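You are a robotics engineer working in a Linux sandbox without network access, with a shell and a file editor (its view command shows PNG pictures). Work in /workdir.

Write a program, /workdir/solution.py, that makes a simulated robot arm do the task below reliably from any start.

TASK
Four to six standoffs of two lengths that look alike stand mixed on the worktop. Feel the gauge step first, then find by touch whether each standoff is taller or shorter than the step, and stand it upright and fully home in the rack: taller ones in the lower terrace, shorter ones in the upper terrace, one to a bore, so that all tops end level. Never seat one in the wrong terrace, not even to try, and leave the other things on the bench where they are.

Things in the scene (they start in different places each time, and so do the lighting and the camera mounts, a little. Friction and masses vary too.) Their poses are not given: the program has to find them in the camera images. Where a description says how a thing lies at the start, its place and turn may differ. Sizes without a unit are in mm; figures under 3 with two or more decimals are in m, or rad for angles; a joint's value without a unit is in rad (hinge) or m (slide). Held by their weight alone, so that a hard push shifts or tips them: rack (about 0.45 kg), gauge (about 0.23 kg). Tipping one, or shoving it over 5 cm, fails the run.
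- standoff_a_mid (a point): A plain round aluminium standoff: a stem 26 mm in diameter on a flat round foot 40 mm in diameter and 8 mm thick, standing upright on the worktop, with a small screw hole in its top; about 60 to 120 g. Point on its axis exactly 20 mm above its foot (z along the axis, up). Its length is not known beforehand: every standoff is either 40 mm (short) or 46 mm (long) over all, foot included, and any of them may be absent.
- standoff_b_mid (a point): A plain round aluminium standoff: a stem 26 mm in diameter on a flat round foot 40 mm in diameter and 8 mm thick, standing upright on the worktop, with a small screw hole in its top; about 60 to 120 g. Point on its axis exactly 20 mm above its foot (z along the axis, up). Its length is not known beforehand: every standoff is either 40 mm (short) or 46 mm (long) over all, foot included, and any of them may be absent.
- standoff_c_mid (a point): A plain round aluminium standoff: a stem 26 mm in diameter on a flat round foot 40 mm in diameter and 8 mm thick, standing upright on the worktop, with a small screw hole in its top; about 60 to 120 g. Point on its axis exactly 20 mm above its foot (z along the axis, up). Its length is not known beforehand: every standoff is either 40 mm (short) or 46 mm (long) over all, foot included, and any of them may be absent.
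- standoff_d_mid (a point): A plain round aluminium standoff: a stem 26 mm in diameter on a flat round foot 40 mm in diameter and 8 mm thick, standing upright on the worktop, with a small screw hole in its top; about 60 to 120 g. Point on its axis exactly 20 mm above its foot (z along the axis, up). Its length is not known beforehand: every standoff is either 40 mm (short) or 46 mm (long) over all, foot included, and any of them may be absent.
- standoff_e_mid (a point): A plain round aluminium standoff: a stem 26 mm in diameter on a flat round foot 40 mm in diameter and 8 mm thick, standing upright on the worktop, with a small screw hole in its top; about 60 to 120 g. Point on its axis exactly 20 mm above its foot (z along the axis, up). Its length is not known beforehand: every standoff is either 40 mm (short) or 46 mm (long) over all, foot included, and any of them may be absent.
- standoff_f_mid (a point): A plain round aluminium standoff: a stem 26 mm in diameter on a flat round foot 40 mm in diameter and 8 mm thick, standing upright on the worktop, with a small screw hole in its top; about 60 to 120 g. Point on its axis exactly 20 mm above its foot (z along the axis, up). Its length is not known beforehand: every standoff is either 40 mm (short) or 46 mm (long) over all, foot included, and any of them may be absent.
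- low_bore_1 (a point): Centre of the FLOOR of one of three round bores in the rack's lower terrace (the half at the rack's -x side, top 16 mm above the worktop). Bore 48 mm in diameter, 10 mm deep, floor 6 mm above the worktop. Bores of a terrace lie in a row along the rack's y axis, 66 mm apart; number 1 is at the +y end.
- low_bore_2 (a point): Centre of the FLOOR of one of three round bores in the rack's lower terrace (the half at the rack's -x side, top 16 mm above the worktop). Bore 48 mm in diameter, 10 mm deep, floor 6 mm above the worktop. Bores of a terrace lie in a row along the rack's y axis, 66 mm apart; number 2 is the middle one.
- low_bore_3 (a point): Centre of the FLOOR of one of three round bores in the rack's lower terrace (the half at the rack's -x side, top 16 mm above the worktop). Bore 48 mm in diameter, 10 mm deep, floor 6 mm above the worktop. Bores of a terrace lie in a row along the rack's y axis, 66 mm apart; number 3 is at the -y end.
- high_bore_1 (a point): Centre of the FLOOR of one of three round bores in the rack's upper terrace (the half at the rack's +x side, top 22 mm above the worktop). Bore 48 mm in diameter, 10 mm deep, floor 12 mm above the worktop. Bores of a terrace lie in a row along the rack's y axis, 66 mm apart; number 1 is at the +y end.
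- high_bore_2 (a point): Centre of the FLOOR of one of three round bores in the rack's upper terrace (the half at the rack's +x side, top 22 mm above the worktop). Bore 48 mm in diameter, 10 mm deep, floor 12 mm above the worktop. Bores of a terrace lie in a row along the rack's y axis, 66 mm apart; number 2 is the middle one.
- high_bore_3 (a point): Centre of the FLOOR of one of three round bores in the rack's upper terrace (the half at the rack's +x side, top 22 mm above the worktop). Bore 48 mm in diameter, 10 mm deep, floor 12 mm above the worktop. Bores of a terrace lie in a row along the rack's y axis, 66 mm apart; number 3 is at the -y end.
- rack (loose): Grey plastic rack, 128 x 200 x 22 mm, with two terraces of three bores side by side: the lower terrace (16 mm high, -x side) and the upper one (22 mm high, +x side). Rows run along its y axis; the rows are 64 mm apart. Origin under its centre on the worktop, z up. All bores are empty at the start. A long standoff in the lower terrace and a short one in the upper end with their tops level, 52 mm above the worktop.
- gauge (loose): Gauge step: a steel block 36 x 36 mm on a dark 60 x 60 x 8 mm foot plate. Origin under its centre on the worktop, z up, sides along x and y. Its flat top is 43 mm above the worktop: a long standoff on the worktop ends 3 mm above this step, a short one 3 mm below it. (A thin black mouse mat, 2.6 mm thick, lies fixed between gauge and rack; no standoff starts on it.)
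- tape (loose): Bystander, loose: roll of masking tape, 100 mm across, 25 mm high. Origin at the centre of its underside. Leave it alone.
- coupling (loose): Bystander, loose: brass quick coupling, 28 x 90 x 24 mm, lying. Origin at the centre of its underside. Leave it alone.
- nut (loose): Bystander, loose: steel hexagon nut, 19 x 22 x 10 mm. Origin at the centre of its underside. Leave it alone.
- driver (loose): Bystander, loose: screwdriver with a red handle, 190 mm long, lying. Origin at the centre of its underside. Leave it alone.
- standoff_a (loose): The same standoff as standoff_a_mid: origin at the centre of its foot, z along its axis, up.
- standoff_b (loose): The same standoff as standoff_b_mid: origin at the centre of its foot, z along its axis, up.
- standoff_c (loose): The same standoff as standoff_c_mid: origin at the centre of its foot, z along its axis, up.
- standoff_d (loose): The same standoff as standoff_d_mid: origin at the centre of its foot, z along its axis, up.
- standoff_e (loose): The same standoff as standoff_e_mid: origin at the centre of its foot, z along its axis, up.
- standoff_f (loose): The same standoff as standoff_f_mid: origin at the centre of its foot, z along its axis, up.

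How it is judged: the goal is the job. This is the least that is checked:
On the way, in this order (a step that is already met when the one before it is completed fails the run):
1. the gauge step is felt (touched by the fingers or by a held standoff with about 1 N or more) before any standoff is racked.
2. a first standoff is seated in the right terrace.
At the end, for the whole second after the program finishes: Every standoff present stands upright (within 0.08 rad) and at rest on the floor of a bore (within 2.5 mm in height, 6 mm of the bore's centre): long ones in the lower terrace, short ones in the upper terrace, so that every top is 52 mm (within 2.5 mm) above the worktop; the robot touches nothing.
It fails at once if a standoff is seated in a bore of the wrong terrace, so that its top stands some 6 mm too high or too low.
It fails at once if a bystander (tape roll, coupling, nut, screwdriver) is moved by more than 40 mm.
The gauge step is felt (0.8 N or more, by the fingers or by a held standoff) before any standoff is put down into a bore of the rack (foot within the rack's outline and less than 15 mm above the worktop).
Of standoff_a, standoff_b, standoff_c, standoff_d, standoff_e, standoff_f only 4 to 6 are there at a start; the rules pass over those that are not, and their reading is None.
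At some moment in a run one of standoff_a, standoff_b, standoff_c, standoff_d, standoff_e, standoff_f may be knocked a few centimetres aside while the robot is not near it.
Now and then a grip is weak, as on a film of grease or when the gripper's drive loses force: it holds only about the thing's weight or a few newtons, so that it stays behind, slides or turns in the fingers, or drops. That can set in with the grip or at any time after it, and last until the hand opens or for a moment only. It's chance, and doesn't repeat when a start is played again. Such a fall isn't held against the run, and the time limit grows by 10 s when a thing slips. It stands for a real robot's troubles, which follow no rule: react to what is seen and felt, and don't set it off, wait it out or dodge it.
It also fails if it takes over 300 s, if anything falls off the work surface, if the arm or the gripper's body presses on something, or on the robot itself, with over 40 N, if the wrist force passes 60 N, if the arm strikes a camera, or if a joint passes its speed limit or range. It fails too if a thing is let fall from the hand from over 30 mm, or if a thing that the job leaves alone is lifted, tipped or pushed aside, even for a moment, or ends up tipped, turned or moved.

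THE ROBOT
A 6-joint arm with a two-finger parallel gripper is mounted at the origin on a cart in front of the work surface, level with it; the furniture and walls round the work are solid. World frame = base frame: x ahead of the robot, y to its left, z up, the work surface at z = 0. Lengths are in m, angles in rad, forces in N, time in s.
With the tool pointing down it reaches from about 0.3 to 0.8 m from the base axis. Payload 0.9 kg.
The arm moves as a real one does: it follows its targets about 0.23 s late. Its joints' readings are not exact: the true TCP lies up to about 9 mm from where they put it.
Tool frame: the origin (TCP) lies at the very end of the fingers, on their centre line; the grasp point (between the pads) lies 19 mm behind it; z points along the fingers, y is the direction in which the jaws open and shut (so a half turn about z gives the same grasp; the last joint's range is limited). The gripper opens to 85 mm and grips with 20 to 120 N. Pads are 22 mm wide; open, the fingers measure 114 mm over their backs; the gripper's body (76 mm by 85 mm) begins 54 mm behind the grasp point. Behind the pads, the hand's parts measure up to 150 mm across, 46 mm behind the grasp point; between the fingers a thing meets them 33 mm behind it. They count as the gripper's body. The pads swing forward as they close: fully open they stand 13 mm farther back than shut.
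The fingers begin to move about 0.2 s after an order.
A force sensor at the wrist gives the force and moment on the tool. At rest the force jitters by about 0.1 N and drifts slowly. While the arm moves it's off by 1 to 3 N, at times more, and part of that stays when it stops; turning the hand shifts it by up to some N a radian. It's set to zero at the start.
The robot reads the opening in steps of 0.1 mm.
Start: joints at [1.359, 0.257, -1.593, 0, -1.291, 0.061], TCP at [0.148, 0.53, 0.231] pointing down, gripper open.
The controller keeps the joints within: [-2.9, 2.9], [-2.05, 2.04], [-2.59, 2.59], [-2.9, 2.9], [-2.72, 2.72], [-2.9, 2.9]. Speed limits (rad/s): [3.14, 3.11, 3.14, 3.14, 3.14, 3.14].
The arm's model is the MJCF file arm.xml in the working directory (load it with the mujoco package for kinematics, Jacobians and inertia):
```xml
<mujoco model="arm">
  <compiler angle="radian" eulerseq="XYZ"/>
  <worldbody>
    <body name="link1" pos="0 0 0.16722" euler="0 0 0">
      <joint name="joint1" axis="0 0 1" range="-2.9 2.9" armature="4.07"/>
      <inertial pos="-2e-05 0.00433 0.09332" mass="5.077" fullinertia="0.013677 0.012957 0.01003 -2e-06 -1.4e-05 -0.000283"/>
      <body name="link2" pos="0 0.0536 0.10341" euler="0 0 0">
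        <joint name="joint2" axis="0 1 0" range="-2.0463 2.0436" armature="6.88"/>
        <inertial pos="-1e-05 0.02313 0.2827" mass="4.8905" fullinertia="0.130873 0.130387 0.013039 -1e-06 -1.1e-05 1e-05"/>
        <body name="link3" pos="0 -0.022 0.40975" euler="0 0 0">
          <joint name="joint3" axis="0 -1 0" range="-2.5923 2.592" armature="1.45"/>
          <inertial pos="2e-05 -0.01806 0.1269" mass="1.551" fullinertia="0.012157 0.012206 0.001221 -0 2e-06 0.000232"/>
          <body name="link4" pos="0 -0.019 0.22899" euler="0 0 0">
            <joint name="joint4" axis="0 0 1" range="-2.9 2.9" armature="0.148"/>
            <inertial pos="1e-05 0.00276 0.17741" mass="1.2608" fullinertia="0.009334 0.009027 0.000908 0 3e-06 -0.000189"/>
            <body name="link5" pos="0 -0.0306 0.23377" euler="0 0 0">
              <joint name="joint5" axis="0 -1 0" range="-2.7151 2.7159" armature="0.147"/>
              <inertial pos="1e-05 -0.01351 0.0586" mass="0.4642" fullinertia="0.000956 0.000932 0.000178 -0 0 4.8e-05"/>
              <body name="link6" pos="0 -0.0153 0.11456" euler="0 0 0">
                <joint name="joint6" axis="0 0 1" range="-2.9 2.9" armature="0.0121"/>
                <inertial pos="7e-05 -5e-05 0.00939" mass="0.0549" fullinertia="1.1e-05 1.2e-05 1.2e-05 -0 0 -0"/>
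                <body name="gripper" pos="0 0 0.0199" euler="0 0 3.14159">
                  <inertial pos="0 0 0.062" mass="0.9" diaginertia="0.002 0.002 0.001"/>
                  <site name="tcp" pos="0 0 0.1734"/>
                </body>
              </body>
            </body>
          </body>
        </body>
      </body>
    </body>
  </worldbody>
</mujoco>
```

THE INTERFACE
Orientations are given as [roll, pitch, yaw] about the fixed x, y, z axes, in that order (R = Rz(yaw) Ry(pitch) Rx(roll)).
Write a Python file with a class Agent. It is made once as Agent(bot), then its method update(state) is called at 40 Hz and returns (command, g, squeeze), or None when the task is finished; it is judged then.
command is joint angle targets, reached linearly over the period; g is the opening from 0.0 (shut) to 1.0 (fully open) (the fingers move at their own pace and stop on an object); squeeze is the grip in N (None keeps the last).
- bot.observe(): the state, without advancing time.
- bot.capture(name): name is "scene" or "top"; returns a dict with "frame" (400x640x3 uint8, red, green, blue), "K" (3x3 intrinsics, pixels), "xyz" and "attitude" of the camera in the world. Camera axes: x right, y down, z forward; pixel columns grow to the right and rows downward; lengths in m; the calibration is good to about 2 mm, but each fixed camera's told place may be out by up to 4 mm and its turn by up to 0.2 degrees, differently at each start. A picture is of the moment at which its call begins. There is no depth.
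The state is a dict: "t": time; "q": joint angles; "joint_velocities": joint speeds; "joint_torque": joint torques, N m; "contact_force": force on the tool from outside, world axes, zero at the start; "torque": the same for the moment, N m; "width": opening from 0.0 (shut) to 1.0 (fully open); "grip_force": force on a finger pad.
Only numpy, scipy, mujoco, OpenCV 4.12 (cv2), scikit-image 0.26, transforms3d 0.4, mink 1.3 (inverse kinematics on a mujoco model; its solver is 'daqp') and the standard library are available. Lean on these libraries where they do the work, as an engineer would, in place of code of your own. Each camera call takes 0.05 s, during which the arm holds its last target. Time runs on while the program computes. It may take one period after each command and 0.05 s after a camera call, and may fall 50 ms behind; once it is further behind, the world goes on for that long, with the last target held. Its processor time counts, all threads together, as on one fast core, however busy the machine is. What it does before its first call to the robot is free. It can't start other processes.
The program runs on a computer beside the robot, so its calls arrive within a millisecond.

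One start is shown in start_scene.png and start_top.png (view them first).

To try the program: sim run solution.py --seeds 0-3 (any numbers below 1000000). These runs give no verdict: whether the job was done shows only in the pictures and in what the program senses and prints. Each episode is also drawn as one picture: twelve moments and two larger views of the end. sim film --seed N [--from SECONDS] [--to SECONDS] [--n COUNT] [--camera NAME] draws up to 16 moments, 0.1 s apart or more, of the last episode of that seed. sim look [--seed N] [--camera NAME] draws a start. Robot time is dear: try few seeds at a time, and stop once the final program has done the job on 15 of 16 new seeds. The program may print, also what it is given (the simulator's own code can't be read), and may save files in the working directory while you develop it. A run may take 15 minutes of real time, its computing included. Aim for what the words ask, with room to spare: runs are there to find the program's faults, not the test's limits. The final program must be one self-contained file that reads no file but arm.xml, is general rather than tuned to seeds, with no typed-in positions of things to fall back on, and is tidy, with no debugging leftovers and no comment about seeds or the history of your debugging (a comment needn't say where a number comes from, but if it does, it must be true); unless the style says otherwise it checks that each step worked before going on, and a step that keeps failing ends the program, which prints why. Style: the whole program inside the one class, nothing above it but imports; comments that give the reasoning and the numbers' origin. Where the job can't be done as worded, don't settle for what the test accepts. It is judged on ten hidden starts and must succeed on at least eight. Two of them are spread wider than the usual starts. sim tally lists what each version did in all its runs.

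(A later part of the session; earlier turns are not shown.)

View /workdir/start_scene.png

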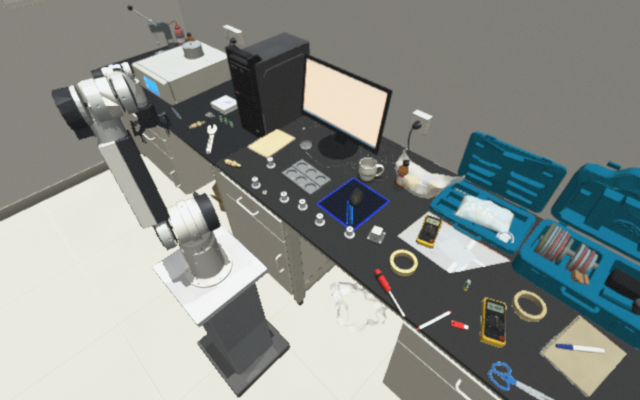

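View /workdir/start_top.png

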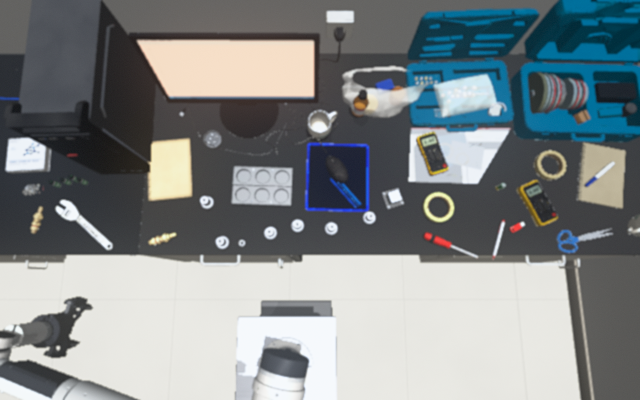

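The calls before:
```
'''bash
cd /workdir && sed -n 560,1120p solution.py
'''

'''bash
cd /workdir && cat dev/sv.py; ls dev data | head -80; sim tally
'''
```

```text

    # ----------------------------------------------------------------- planning

    def cell(self, xy):
        index = np.round((np.asarray(xy) - self.GRID[0, 0]) / self.CELL).astype(int)
        return tuple(np.moveaxis(np.clip(index, 0, np.array(self.GRID.shape[:2]) - 1), -1, 0))

    def distance_to(self, places):
        """Map of the distance to the nearest of some places."""
        distance = np.full(self.GRID.shape[:2], np.inf)
        for x, y in places:
            distance = np.minimum(distance, np.hypot(self.GRID[..., 0] - x, self.GRID[..., 1] - y))
        return distance

    def standoffs(self):
        return [*self.loose, *self.racked.values(), *self.unexplained]

    def others(self, xy):
        return [p for p in self.standoffs() if np.linalg.norm(p - xy) > self.FOOT_R]

    def heights(self, xy):
        """Map of how high things stand, without the standoff at this place."""
        distance = self.distance_to(self.others(xy))
        heights = np.maximum(self.fixed_heights, self.FOOT_H * (distance < self.FOOT_R))
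        return np.where(distance < self.STEM_R, self.TOPS_H, heights)

    def height_under(self, heights, xy, yaw, inner, outer, margin):
        """The highest thing under two strips, pad wide, along the jaws' direction."""
        half = np.arange(max(inner - margin, 0), outer + margin + self.CELL, self.CELL)
        across = np.linspace(-1, 1, 15) * (self.PAD_HALF + margin)
        u, v = np.meshgrid(across, np.r_[half, -half])
        c, s = np.cos(yaw), np.sin(yaw)
        return heights[self.cell(xy + np.stack([c * u - s * v, s * u + c * v], -1))].max()

    def rate_yaws(self, xy, inner, outer):
        """Twelve yaws and their cost: things under the fingers, less so those just beside."""
        heights, yaws = self.heights(xy), np.arange(12) * np.pi / 12
        cost = [sum(weight * self.height_under(heights, xy, yaw, inner, outer, margin)
                    for margin, weight in ((0.003, 4), (0.009, 1), (0.015, 0.3))) for yaw in yaws]
        return yaws, np.array(cost)

    def plan_grip(self, xy, opening):
        """Yaw of the pinch, and fingertip heights for pinch, quarter turn and grip."""
        inner, outer = opening / 2, opening / 2 + self.FINGER_THICK
        yaws, cost = self.rate_yaws(xy, inner, outer)
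        k = np.argmin(cost + 2 * np.roll(cost, 6))
        heights = self.heights(xy)
        margin = 0.003 if self.offsets else 0.008
        tips = np.array([max(self.HANG, 0.004 + self.height_under(heights, xy, yaw, inner, outer,
                                                                  margin)) for yaw in yaws])
        return yaws[k], tips[k], tips.max(), tips[(k + 6) % 12]

    def headroom(self):
        """Map of the distance to the nearest standoff or the gauge."""
        return self.distance_to([*self.standoffs(), self.gauge[:2]])

    def clear_spot(self, near, allowed=True):
        """Bare worktop close to a place, with room for the hand (never mat or paper)."""
        reach = np.linalg.norm(self.GRID, axis=-1)
        usable = (self.room > 0.030) & (self.headroom() > 0.065) & (reach < 0.70) & allowed
        if not usable.any():
            raise RuntimeError("there is no clear piece of worktop")
        # The arm's height error changes most with its reach, so keep the reach alike.
        cost = self.distance_to([near]) + 0.5 * np.abs(reach - np.linalg.norm(near))
        return self.GRID[np.unravel_index(np.where(usable, cost, np.inf).argmin(), cost.shape)]

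    def leaning_spot(self, near):
        """A clear spot, and the heading in which the hand has room to lean there.

        It leans across the arm, which keeps the wrist well away from its singularity.
        Its widest part is then 70 mm from the spot and low enough to meet a standoff.
        """
        headroom, bearing = self.headroom(), np.arctan2(self.GRID[..., 1], self.GRID[..., 0])
        sides = np.stack([bearing + np.pi / 2, bearing - np.pi / 2])
        room = headroom[self.cell(self.GRID + 0.07 * np.stack([np.cos(sides), np.sin(sides)], -1))]
        spot = self.clear_spot(near, (room.max(0) > 0.10) & (self.room > 0.045))
        i, j = self.cell(spot)
        return spot, sides[room[:, i, j].argmax(), i, j]

    def route(self, start, goal, avoid):
        """A path on which a dropped standoff would land flat, and in no wrong bore."""
        cost = 1.0 + 2 * (self.room < self.FOOT_R + 0.004)
        cost += 20 * (self.distance_to(self.others(start) + [self.gauge[:2]]) < 0.048)
        cost += 20 * (self.distance_to(avoid) < 0.040)
        cost += 50 * ~ndimage.binary_erosion(self.bench, iterations=18)
        ends = [np.array(self.cell(p)) // 2 for p in (start, goal)]
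        cells, _ = route_through_array(cost[::2, ::2], *ends)
        path = self.GRID[::2, ::2][tuple(np.transpose(cells))]
        path = np.vstack([[start] * 12, path, [goal] * 12])
        return np.vstack([ndimage.gaussian_filter1d(path, 3, axis=0, mode="nearest")[::2], goal])

    # ------------------------------------------------------------------- vision

    def capture(self, name):
        shot = self.bot.capture(name)
        return {"rgb": shot["frame"].astype(np.float32), "K": shot["K"], "xyz": shot["xyz"],
                "R": Rotation.from_euler("xyz", shot["attitude"]).as_matrix()}

    @staticmethod
    def log_grey(rgb):
        """In this measure a thing stands out from its ground alike in light and in shadow."""
        return np.log(rgb.mean(2) + 10)

    @staticmethod
    def project(view, points):
        p = (points - view["xyz"]) @ view["R"] @ view["K"].T
        return p[..., :2] / p[..., 2:]

    @staticmethod
    def nearest(mask):
        """For each cell, the index of the nearest cell of the mask."""
        return tuple(ndimage.distance_transform_edt(~mask, return_distances=False,
                                                    return_indices=True))

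    def plan_view(self, view, image, z):
        """A picture resampled on to the map, true for things at height z."""
        uv = self.project(view, np.dstack([self.GRID, np.full(self.GRID.shape[:2], z)]))
        return cv2.remap(image, uv.astype(np.float32), None, cv2.INTER_LINEAR)

    # A solid is a list of faces, back to front. Each is (shade number, points) and is
    # drawn as the points' convex hull, or the overlap of two hulls. Shade 0 is the ground.

    def prism(self, outline, bottom, top, side_shade, top_shade):
        upper = outline + top * self.UP
        return [(side_shade, np.vstack([outline + bottom * self.UP, upper])), (top_shade, upper)]

    @staticmethod
    def posed(faces, rotvec, origin):
        matrix = Rotation.from_rotvec(rotvec).as_matrix()
        return [(shade, *(p @ matrix.T + origin for p in hulls)) for shade, *hulls in faces]

    def standoff_faces(self, length):
        """Shades: 1 sides, 2 top, 3 screw hole, 4-11 the foot in sectors, as the stem's
        shadow darkens some of them."""
        rim = self.CIRCLE * self.FOOT_R
        faces = self.prism(rim, 0, self.FOOT_H, 1, 1)
        faces += [(4 + k, np.vstack([rim[3 * k:3 * k + 4], [0, 0, 0]]) + self.FOOT_H * self.UP)
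                  for k in range(8)]
        faces += self.prism(self.CIRCLE * self.STEM_R, self.FOOT_H, length, 1, 2)
        return faces + [(3, self.CIRCLE * 0.003 + length * self.UP)]

    def gauge_faces(self):
        """Shades: 1 sides, 2 step, 3 foot plate, 4 the screws seen in its corners."""
        faces = self.prism(self.SQUARE * 0.030, 0, 0.008, 1, 3)
        faces += [(4, self.CIRCLE * 0.004 + c * 0.024 + 0.009 * self.UP) for c in self.SQUARE]
        return faces + self.prism(self.SQUARE * 0.018, 0.008, self.STEP, 1, 2)

    def rack_faces(self):
        """Shades: 1 sides, 2 terraces, 3 bore walls, 4 bore floors."""
        faces, bottom = [], 0.0
        for row in (self.BORES[:3], self.BORES[3:]):
            top = row[0, 2] + self.BORE_DEPTH
            faces += self.prism(self.SQUARE * [0.032, 0.100, 0] + [row[0, 0], 0, 0],
                                bottom, top, 1, 2)
            for centre in row:
                floor = self.CIRCLE * self.BORE_R + centre
                rim = floor + self.BORE_DEPTH * self.UP
                faces += [(3, rim), (4, rim, floor)]
            bottom = top
        return faces

    def render(self, view, faces, corner, size):
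        """Each shade's share of each pixel of a window, blurred as the lens blurs."""
        fine = 6
        shades = np.zeros(size[::-1] * fine, np.uint8)
        for shade, *hulls in faces:
            hulls = [cv2.convexHull(((self.project(view, p) - corner + 0.5) * fine - 0.5)
                                    .astype(np.float32)) for p in hulls]
            outline = hulls[0] if len(hulls) == 1 else cv2.intersectConvexConvex(*hulls)[1]
            if outline is not None:
                cv2.fillConvexPoly(shades, np.round(outline * 16).astype(np.int32), shade, 8, 4)
        shares = [cv2.resize((shades == k).astype(np.float32), tuple(size),
                             interpolation=cv2.INTER_AREA)
                  for k in range(max(5, *(face[0] for face in faces)) + 1)]
        return cv2.GaussianBlur(np.dstack(shares), (0, 0), 0.8)

    def fit(self, views, solid, guess, shadowed=False, passes=3):
        """Fit solid(parameters, view) to pictures. Returns parameters, misfit and shades.

        A pixel spans over 3 mm, so places come from matching a whole rendering.
        The shades are solved for at each try, which makes the lighting immaterial.
        The misfit is the rms residual over the contrast in the window. Grey values
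        are raised to the power 1.5: with that and a blur of 0.8 pixel, a rendered
        standoff matches its picture to about a tenth of the contrast.
        """
        windows = []
        for view in views:
            faces = solid(guess, view)
            uv = self.project(view, np.vstack([face[1] for face in faces]))
            corner = np.floor(uv.min(0)).astype(int) - 3
            size = np.ceil(uv.max(0)).astype(int) + 4 - corner
            if (corner < 0).any() or (corner + size > view["rgb"].shape[1::-1]).any():
                return guess, np.inf, np.zeros(12)
            box = np.s_[corner[1]:corner[1] + size[1], corner[0]:corner[0] + size[0]]
            outside = self.render(view, faces, corner, size)[..., 0]
            keep = outside < 0.998
            grey = (view["rgb"][box].mean(2) / 255) ** 1.5
            if shadowed:
                # The arm's shadow may cross a large solid. A median over 7 pixels follows
                # the shadow but not the solid's thin lines, so it can be divided out.
                light = ndimage.median_filter(grey[self.nearest(outside < 0.01)], 7)
                grey = grey * np.median(light) / (light + 1e-3)
            if "empty" in view:
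                ground = (view["empty"][box].mean(2) / 255) ** 1.5
            else:   # what is behind the solid is taken to be like the nearest pixel beside it
                ground = grey[self.nearest(~keep)]
            windows.append((view, corner, size, keep, grey[keep], ground[keep]))

        def compare(parameters):
            residuals, shades = [], []
            for view, corner, size, keep, grey, ground in windows:
                shares = self.render(view, solid(parameters, view), corner, size)
                shares = shares[keep].astype(float)
                shares[:, 0] *= ground / (ground.mean() + 1e-9)
                # A slight pull to the mean keeps barely visible faces in bounds.
                shades.append(np.linalg.solve(shares.T @ shares + 0.05 * np.eye(shares.shape[1]),
                                              shares.T @ grey + 0.05 * grey.mean()))
                residuals.append((shares @ shades[-1] - grey) / (grey.std() + 1e-3))
            return np.concatenate(residuals), shades[0]

        def slopes(parameters):     # in steps larger than the rendering's grain
            return np.stack([compare(parameters + d)[0] - compare(parameters - d)[0]
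                             for d in 0.0007 * np.eye(len(guess))], 1) / 0.0014

        best = least_squares(lambda p: compare(p)[0], guess, slopes, loss="soft_l1", f_scale=0.15,
                             x_scale=0.002, ftol=1e-3, max_nfev=8).x
        if passes > 1 and np.linalg.norm(best[:2] - guess[:2]) > 0.002:
            return self.fit(views, solid, best, shadowed, passes - 1)  # centre the windows anew
        residuals, shades = compare(best)
        return best, np.sqrt(np.mean(residuals ** 2)), shades

    def fit_flat(self, view, faces, guess, radius, shadowed=False):
        """Fit x, y and yaw; the yaw is scaled by a radius to be a length too."""
        scale = np.array([1, 1, radius])
        pose, misfit, shades = self.fit(
            [view], lambda p, _: self.posed(faces, self.UP * p[2] / radius, np.r_[p[:2], 0]),
            guess * scale, shadowed)
        return pose / scale, misfit, shades

    def fit_rack(self, view, guess):
        return self.fit_flat(view, self.rack_faces(), guess, 0.1, shadowed=True)

    def fit_standoff(self, view, xy, z=0.0, length=STEP):
        """The place of an upright standoff near xy with its foot at z, or None."""
        faces = self.standoff_faces(length)
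        xy, misfit, shades = self.fit(
            [view], lambda p, _: self.posed(faces, np.zeros(3), np.r_[p, z]), xy)
        ground, _, top, hole = shades[:4]
        foot = np.median(shades[4:])
        # On the worktop true standoffs gave misfits up to 0.17, tops at least 5 times as bright
        # as the ground, feet 0.7 to 1.2 times and holes under 0.4 times as bright as the top.
        # The pale rack gives much less contrast.
        most_misfit, contrast = (0.45, 1.1) if z else (0.32, 2.5)
        alike = top > contrast * ground and 0.55 * top < foot < 1.5 * top and hole < 0.5 * top
        return xy if alike and misfit < most_misfit else None

    def add_loose(self, view, patch):
        """Note the standoff, if any, that stands on the worktop at a bright patch.

        Something bright next to it pulls the patch aside, hence the further starts.
        """
        for start in patch + 0.006 * np.vstack([[0, 0], self.CIRCLE[:24:6, :2]]):
            xy = self.fit_standoff(view, start)
            if xy is not None and not self.over_rack(xy):
                if all(np.linalg.norm(xy - p) > self.FOOT_R for p in self.loose):
                    self.loose.append(xy)
                return True
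        return False

    def blobs(self, view, image, least):
        """Bright patches within reach, about as wide as a foot, strongest first.

        A difference of Gaussians (10 and 20 mm) answers such a disc with about 0.4
        of its contrast, and edges, corners and the nut with less. The places are
        those at a standoff's half height.
        """
        plan = self.plan_view(view, image, self.STEP / 2)
        answer = ndimage.gaussian_filter(plan, 5) - ndimage.gaussian_filter(plan, 10)
        peaks = peak_local_max(answer, min_distance=8, threshold_abs=least)
        return [self.GRID[i, j] for i, j in peaks
                if self.bench[i, j] and np.hypot(*self.GRID[i, j]) < self.REACH]

    def survey(self):
        """Find rack, gauge and standoffs, and map the rest."""
        top, self.scene = self.capture("top"), self.capture("scene")
        # The bench is what lies behind the front outline of the bare worktop.
        outline = cv2.convexHull(cv2.findNonZero(self.bare(top, top["rgb"]).astype(np.uint8)))
        inside = cv2.fillConvexPoly(np.zeros(self.GRID.shape[:2], np.uint8), outline, 1)
        self.bench = np.maximum.accumulate(inside, axis=0) > 0
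        self.rack, in_scene = self.find_rack(top)
        # The scene camera is shifted so that it sees the rack where the top camera does.
        self.scene_shift = np.r_[(self.rack - in_scene)[:2], 0]

        self.loose, self.count, self.empty = [], 0, top["rgb"].copy()
        self.gauge = self.find_gauge(top, self.sweep(top))
        if not 4 <= self.count <= 6:
            raise self.Setback(f"{self.count} standoffs are in the picture, not four to six")
        self.map_bench(top)
        self.say(f"{self.count} standoffs; rack at {self.rack.round(3)}, "
                 f"gauge at {self.gauge.round(3)}")

    def sweep(self, top):
        """Search the whole bench for standoffs not yet counted. Returns the other patches.

        They are painted out of `empty`, the picture of the bench without standoffs.
        """
        known = len(self.loose)
        patches = [xy for xy in self.blobs(top, self.log_grey(top["rgb"]), 0.2)
                   if not self.over_rack(xy)][:20]
        rest = [xy for xy in patches if not self.add_loose(top, xy)]
        for xy in self.loose[known:]:
            mask = self.silhouettes(top, [xy])
            self.empty[mask] = np.median(top["rgb"][ndimage.binary_dilation(mask) & ~mask], axis=0)
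            self.count += 1
        return rest

    def find_gauge(self, top, patches):
        """The bright patch most like a square step on a dark plate with four screws."""
        camera, best = top["xyz"], (0.45, None)
        for xy in patches[:8]:
            xy = camera[:2] + (xy - camera[:2]) * (1 - self.STEP / 2 / camera[2])  # step's parallax
            for yaw in (-0.5, 0.0, 0.5):
                pose, misfit, (_, _, step, plate, screws, *_) = self.fit_flat(
                    top, self.gauge_faces(), np.r_[xy, yaw], 0.03)
                if misfit < best[0] and plate < 0.55 * step and screws > 1.5 * plate:
                    best = misfit, pose
            if best[0] < 0.2:   # the true gauge typically gives 0.1
                break
        if best[1] is None:
            raise self.Setback("the gauge is not in the picture")
        return best[1]

    def find_rack(self, top):
        """The rack's x, y and yaw as the top camera and as the scene camera see them.

        Rectangles of its size that are brighter inside than just outside are
        fitted both ways round, and the one that suits both pictures best is taken.
        """
        plan = self.plan_view(top, self.log_grey(top["rgb"]), 0.012)
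        offsets = np.stack(np.meshgrid(*[np.arange(-68, 69) * self.CELL] * 2, indexing="ij"), -1)
        yaws, scores = np.arange(-16, 16) * np.pi / 32, []
        for yaw in yaws:
            local = offsets @ Rotation.from_rotvec(self.UP * yaw).as_matrix()[:2, :2]
            beyond = (np.abs(local) - self.RACK_HALF).max(-1)
            inside, band = beyond < 0.002, (beyond > 0.004) & (beyond < 0.012)
            kernel = inside / inside.sum() - band / band.sum()
            scores.append(cv2.filter2D(plan, -1, kernel.astype(np.float32)) * self.bench)
        scores, found = np.array(scores), []
        for i, j in peak_local_max(scores.max(0), min_distance=25, num_peaks=4):
            guess = np.r_[self.GRID[i, j], yaws[scores[:, i, j].argmax()]]
            for turn in (0, np.pi):
                pose, misfit, (ground, _, terrace, *_) = self.fit_rack(top, guess + [0, 0, turn])
                if misfit < 0.5 and terrace > 1.5 * ground:
                    in_scene, other, _ = self.fit_rack(self.scene, pose)
                    found.append((misfit + other, pose, in_scene))
        if not found:
            raise self.Setback("the rack is not in the picture")
        return min(found, key=lambda result: result[0])[1:]

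    def bores(self):
        return Rotation.from_rotvec(self.UP * self.rack[2]).apply(self.BORES) + [*self.rack[:2], 0]

    def silhouettes(self, view, places):
        """Pixels covered by standoffs at these places, with two more for the blur."""
        mask = np.zeros(view["rgb"].shape[:2], np.uint8)
        body = np.vstack([face[1] for face in self.standoff_faces(self.TOPS_H)])
        for xy in places:
            outline = cv2.convexHull(self.project(view, body + [*xy, 0]).round().astype(np.int32))
            cv2.fillConvexPoly(mask, outline, 1)
        return cv2.dilate(mask, cv2.getStructuringElement(cv2.MORPH_ELLIPSE, (5, 5))) > 0

    def bare(self, top, image):
        """Bare worktop: the largest area without edges, and any other over 100 cm2 that has
        its hue, in light or shadow. That leaves out the mat, blue-black in a bright border."""
        plan = self.plan_view(top, image, 0.0)
        edges = ndimage.gaussian_gradient_magnitude(plan, 1.0, axes=(0, 1)).max(2) > 2.5
        labels, _ = ndimage.label(ndimage.binary_opening(~edges, iterations=2))
        areas = np.bincount(labels.ravel())[1:] * self.CELL ** 2
        worktop = np.median(plan[labels == 1 + areas.argmax()], axis=0)
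        bare = np.zeros(labels.shape, bool)
        for label in 1 + np.flatnonzero(areas > 0.01):
            colour = np.median(plan[labels == label], axis=0)
            light = colour.mean() / worktop.mean()
            if 0.55 < light < 1.6 and np.ptp(colour - light * worktop) < 7:
                bare |= labels == label
        return bare

    def map_bench(self, top):
        """Map the room on the bare worktop and the height of what stays put."""
        plan, bare = self.plan_view(top, self.empty, 0.0), self.bare(top, self.empty)
        self.room = ndimage.distance_transform_edt(bare) * self.CELL
        # Shadows are not obstacles, so only what is brighter than the worktop near it counts.
        brighter = (plan - plan[self.nearest(bare)]).max(2) > 35
        things = ndimage.binary_fill_holes(brighter) & self.bench
        self.fixed_heights = np.where(self.distance_to([self.gauge[:2]]) < 0.026, self.STEP,
                                      self.CLUTTER_H * things)

    def look(self):
        """From the parked pose, find which bores are filled and where the other standoffs are."""
        picture, self.scene = self.capture("top"), self.capture("scene")
        self.top = top = dict(picture, empty=self.empty)
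        patches = self.blobs(top, (self.log_grey(top["rgb"]) - self.log_grey(self.empty)).clip(0),
                             0.03)
        self.racked, self.loose, self.unexplained = {}, [], []
        for k, bore in enumerate(self.bores()):
            xy = self.fit_standoff(top, bore[:2], bore[2], self.TOPS_H - bore[2])
            if xy is not None and np.linalg.norm(xy - bore[:2]) < 0.0055:
                self.racked[k] = xy
            elif k in self.home and any(np.linalg.norm(p - bore[:2]) < 0.012 for p in patches):
                self.racked[k] = bore[:2]   # a poor picture does not outweigh what was felt
        self.home &= set(self.racked)
        for patch in patches:
            known = any(np.linalg.norm(patch - p) < 0.025 for p in self.standoffs())
            if not known and not self.add_loose(picture, patch):
                self.unexplained.append(patch)
        seen = [*self.loose, *self.racked.values()]

        # A standoff let go centred shows where the hand really was, unless it was knocked since.
        if self.let_go_at is not None:
            for xy in seen:
                surprise = np.linalg.norm(self.let_go_at - self.to_arm(xy))
                if surprise < (0.004 if self.offsets else 0.018):
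                    self.offsets.append((xy, self.let_go_at - xy))
            self.let_go_at = None

        # A knocked standoff shoves other things along, so keep the maps up to date.
        if len(seen) >= self.count:
            self.unexplained = []
            self.empty = np.where(self.silhouettes(top, seen)[..., None], self.empty, top["rgb"])
            emptied = dict(picture, rgb=self.empty)
            rack = self.fit_rack(emptied, self.rack)[0]
            if np.linalg.norm((rack - self.rack) * [1, 1, 0.1]) > 0.001:
                self.rack = rack
            self.map_bench(top)

        # If the last alarm was false (a shadow, say), it would be raised again: skip it once.
        self.skip_check = self.alarm is not None and any(np.linalg.norm(p - self.alarm) < 0.003
                                                         for p in seen)
        self.alarm = None

    def over_rack(self, xy):
        """Whether a foot here would overlap the rack by more than a fit can be out."""
        local = Rotation.from_rotvec(-self.UP * self.rack[2]).apply([*(xy - self.rack[:2]), 0])
        outside = np.linalg.norm((np.abs(local[:2]) - self.RACK_HALF).clip(0))
        return bool(outside < self.FOOT_R - 0.003)

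    def check_unmoved(self, xy):
        """Make sure that no standoff near the hand was knocked aside since the last look.

        The scene camera sees in under the hovering hand. An unmoved standoff
        matched its earlier picture with a correlation over 0.8, even in shadow.
        """
        if self.skip_check:
            return
        view = self.capture("scene")
        now, then = self.log_grey(view["rgb"]), self.log_grey(self.scene["rgb"])
        hand = self.project(view, self.pos + np.outer(np.linspace(0.04, 0.30, 27), self.UP))
        for place in self.loose:
            uv = self.project(view, np.r_[place, self.STEP / 2])
            if np.linalg.norm(place - xy) > 0.15 or np.linalg.norm(hand - uv, axis=1).min() < 18:
                continue    # too far to matter, or hidden by the hand
            u, v = uv.round().astype(int)
            match = cv2.matchTemplate(now[v - 12:v + 13, u - 10:u + 11],
                                      then[v - 8:v + 9, u - 6:u + 7], cv2.TM_CCOEFF_NORMED)
            if match[3:6, 3:6].max() < max(0.7, match.max()):
                self.alarm = place
                raise self.Setback(f"the standoff at {place.round(3)} has moved")

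    def stray_faces(self, view, middle, axis):
        """A standoff in any attitude. The light comes from above, so the shade numbers
        1 to 4 go by how far a facet looks up; 5 is the screw hole."""
        frame = Rotation.from_rotvec(self.lean_to(np.arctan2(axis[1], axis[0]),
                                                  np.arccos(np.clip(axis[2], -1, 1)))).as_matrix()
        ring, foot = self.CIRCLE[::2] @ frame.T, middle - 0.020 * axis
        sight = view["xyz"] - middle
        parts = []
        for radius, *ends in ((self.FOOT_R, 0, self.FOOT_H), (self.STEM_R, self.FOOT_H, self.STEP)):
            # Twelve facets need 2 % more radius to have the circle's area.
            low, high = (foot + 1.02 * radius * ring + h * axis for h in ends)
            facets = [(-axis, low), (axis, high)]
            facets += [((ring[k] + ring[k + 1]) / 2, np.vstack([low[k:k + 2], high[k:k + 2]]))
                       for k in range(12)]
            parts.append([(1 + int(np.searchsorted([0.35, 0.6, 0.85], normal[2])), points)
                          for normal, points in facets if normal @ sight > 0])
        if sight @ axis < 0:
            return parts[1] + parts[0]
        return parts[0] + parts[1] + [(5, foot + 0.003 * ring + self.STEP * axis)]

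    def find_stray(self, places):
        """Foot and axis of a standoff in any attitude near one of these places.

        On a flat it stands, lies (1.77 rad, resting on foot and tip) or stands on its
        head. Only at the rack can it lean anyhow, so only there are lean and height free.
        """
        views = [self.top, dict(self.scene, xyz=self.scene["xyz"] + self.scene_shift)]

        def pose(p):    # x, y, heading, lean, z of the middle; the angles times 20 mm
            axis = Rotation.from_rotvec(self.lean_to(*p[2:4] / 0.02)).apply(self.UP)
            return np.r_[p[:2], p[4]], axis

        def fit(views, start, free):
            def solid(p, view):
                return self.stray_faces(view, *pose(np.r_[p, start[free:]]))
            p, misfit, shades = self.fit(views, solid, start[:free])
            return misfit if shades[4] > shades[0] else np.inf, np.r_[p, start[free:]]

        best = (0.6, None)
        for xy in places[:3]:
            at_rack = self.over_rack(xy)
            starts = [(0.0, 0.0, 0.020), (0.0, np.pi, 0.023)]
            for heading in np.arange(8) * np.pi / 4:
                starts += [(heading, 1.77, 0.016)] + [(heading, 0.35, 0.018)] * at_rack
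            starts = [np.r_[xy, 0.02 * heading, 0.02 * lean, z + 0.016 * at_rack]
                      for heading, lean, z in starts]
            # All are tried in the top picture alone, the best four again in both.
            tries = sorted((fit(views[:1], start, 3) for start in starts), key=lambda t: t[0])
            best = min([best] + [fit(views, p, 5 if at_rack else 3) for _, p in tries[:4]],
                       key=lambda t: t[0])
        if best[1] is None:
            raise self.Setback("a standoff is missing from the pictures")
        middle, axis = pose(best[1])
        return middle - 0.020 * axis, axis
```

```text
from off import *
from multiprocessing import Pool
class A(Agent):
    def say(s,t): pass
    def fit(s,views,solid,guess,sh_=False,passes=3):
        p,m,sh=super().fit(views,solid,guess,sh_,passes)
        if passes==3 and len(p)==3: (s.r if sh_ else s.g).append((round(float(m),2),p[:3]))
        if passes==3 and len(p)==2: s.s.append([*p,m,sh[2]/sh[0],np.median(sh[4:])/sh[2],sh[3]/sh[2]])
        return p,m,sh
D=load()
def one(i):
    a=A(Bot(D[i])); a.g=[];a.r=[];a.s=[]; t=time.process_time(); err=''
    try: a.survey()
    except a.Setback as e: err=str(e)
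    top=a.capture('top'); im=np.ascontiguousarray(a.plan_view(top,top['rgb'],.01)[...,::-1]).astype(np.uint8)
    c=lambda p:tuple(int(k) for k in a.cell(p)[::-1])
    T=[]
    if not err:
        for p in a.loose: cv2.circle(im,c(p),15,(0,255,0),2); T.append(min((r for r in a.s if np.linalg.norm(r[:2]-p)<1e-6),key=lambda r:r[2]))
        cv2.circle(im,c(a.gauge[:2]),24,(0,255,255),2)
        for b in a.bores()[:3]: cv2.circle(im,c(b[:2]),4,(0,0,255),-1)
    im=np.ascontiguousarray(im[20:230,30:590][::-1,::-1]); cv2.putText(im,str(i),(4,25),0,.9,(255,255,255) if not err else (0,0,255),2)
    return i,err,a.r,a.g,T,cv2.resize(im,None,fx=.62,fy=.62,interpolation=cv2.INTER_AREA),time.process_time()-t,(None if err else [*a.rack,*a.gauge[:2]])
R=Pool(4).map(one,range(len(D)))
for i,err,r,g,T,im,t,_ in R:
    if err: print(i,err,r[:8],g[:3])
T=np.array([x for r in R for x in r[4]]); print('standoffs',T.min(0),T.max(0)); P=np.array([r[7] for r in R if r[7]]); print(P.min(0),P.max(0),'time',max(r[6] for r in R))
print('gauge worst',sorted(min(x[0] for x in r[3]) for r in R if not r[1])[-5:])
ims=[r[5] for r in R[20:]]; ims+=[ims[0]*0]*(-len(ims)%5)
cv2.imwrite('/tmp/a.png',np.vstack([np.hstack(ims[i:i+5]) for i in range(0,len(ims),5)]))

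import v2
class O(v2.Agent):
    def say(s,t): pass
def old(i):
    a=O(Bot(D[i]))
    try: a.survey(); return a.rack,len(a.loose),a.gauge[:2]
    except RuntimeError: return None
import os
if not os.path.exists('/tmp/old.pkl'): pickle.dump(Pool(4).map(old,range(len(D))),open('/tmp/old.pkl','wb'))
Q=pickle.load(open('/tmp/old.pkl','rb')); dd=[]
for r,q in zip(R,Q):
    if r[7] and q:
        d=(np.array(r[7])-np.r_[q[0],q[2]])*1e3; dd.append(d)
        if len(r[4])!=q[1] or abs(d[[0,1,3,4]]).max()>1 or abs(d[2])>10: print('DIFF',r[0],d,len(r[4]),q[1])
    elif r[7]: print('new',r[0],np.array(r[7]),len(r[4]),r[2][:8],np.array(r[4]))
print(np.mean(dd,0),np.std(dd,0))
data:
cap_1799222264299814172.pkl
cap_1799222264521100812.pkl
cap_1799222264955135194.pkl
cap_1799222265315209294.pkl
cap_1799222289338239707.pkl
cap_1799222289559202822.pkl
cap_1799222289919518184.pkl
cap_1799222290892233439.pkl
cap_1799222301841341955.pkl
cap_1799222303143012851.pkl
cap_1799222303366566270.pkl
cap_1799222303662210411.pkl
cap_1799222313942067728.pkl
cap_1799222315339615329.pkl
cap_1799222315804495732.pkl
cap_1799222317332861687.pkl
cap_1799222327921353731.pkl
cap_1799222328202644543.pkl
cap_1799222329192689122.pkl
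cap_1799222329887893242.pkl
cap_1799226970266923262.pkl
cap_1799226979393106981.pkl
cap_1799226979898920547.pkl
cap_1799226980003977193.pkl
cap_1799226980679623193.pkl
cap_1799226988342133367.pkl
cap_1799226988470009435.pkl
cap_1799226989165470145.pkl
cap_1799226993173844102.pkl
cap_1799226997772561198.pkl
cap_1799227000286487715.pkl
cap_1799227000378474000.pkl
cap_1799227004816497110.pkl
cap_1799227006974688579.pkl
cap_1799227010400722645.pkl
cap_1799227011556115547.pkl
cap_1799227013855748611.pkl
cap_1799227016226776575.pkl
cap_1799227019663707875.pkl
cap_1799227023461410769.pkl
cap_1799227025518854783.pkl
cap_1799227026570753556.pkl
cap_1799227029059751184.pkl
cap_1799227033089235429.pkl
cap_1799227035012185136.pkl
cap_1799227035980016637.pkl
cap_1799227038452612272.pkl
cap_1799227042098768096.pkl
cap_1799227044039388259.pkl
cap_1799227045156413996.pkl
cap_1799227047606262919.pkl
cap_1799227051270241066.pkl
cap_1799227053872450320.pkl
cap_1799227054014640043.pkl
cap_1799227059946630138.pkl
cap_1799227060351937699.pkl
cap_1799227062735803972.pkl
cap_1799227066378310316.pkl
cap_1799227068366376327.pkl
cap_1799227068816697892.pkl
cap_1799227073197975067.pkl
cap_1799227075973312420.pkl
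cap_1799227077872301784.pkl
cap_1799227079102199999.pkl
cap_1799227082340833528.pkl
cap_1799227085158297084.pkl
cap_1799227087945515120.pkl
cap_1799227088639088156.pkl
cap_1799227091240246412.pkl
cap_1799227095318348753.pkl
cap_1799227097184067714.pkl
cap_1799227097336200352.pkl
cap_1799227100126057679.pkl
cap_1799227105433119787.pkl
cap_1799227105827530471.pkl
cap_1799227106081375497.pkl
cap_1799227108819041294.pkl
cap_1799227114311277001.pkl
cap_1799227114369779967.pkl
version 1, dev/cap.py: 81 runs, on seeds 0-19,106,200-259; peak wrist force 0 N, highest fall 0 mm, largest shift of a thing to be left alone 0 mm
version 2, dev/exp1.py: 1 runs, on seeds 1; peak wrist force 73 N, highest fall 0 mm, largest shift of a thing to be left alone 0 mm
version 3, dev/exp1.py: 1 runs, on seeds 1; peak wrist force 19 N, highest fall 0 mm, largest shift of a thing to be left alone 0 mm
version 4, dev/run.py: 2 runs, on seeds 0-1; peak wrist force 11 N, highest fall 0 mm, largest shift of a thing to be left alone 0 mm
version 5, dev/run.py: 2 runs, on seeds 0-1; peak wrist force 20 N, highest fall 0 mm, largest shift of a thing to be left alone 26 mm
version 6, dev/run.py: 2 runs, on seeds 2-3; peak wrist force 24 N, highest fall 2 mm, largest shift of a thing to be left alone 0 mm
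version 7, dev/run.py: 4 runs, on seeds 4-7; peak wrist force 24 N, highest fall 0 mm, largest shift of a thing to be left alone 0 mm
version 8, dev/run.py: 1 runs, on seeds 2; peak wrist force 24 N, highest fall 5 mm, largest shift of a thing to be left alone 0 mm
version 9, solution.py: 8 runs, on seeds 100-107; peak wrist force 26 N, highest fall 0 mm, largest shift of a thing to be left alone 0 mm
The program as it stands hasn't run.
```

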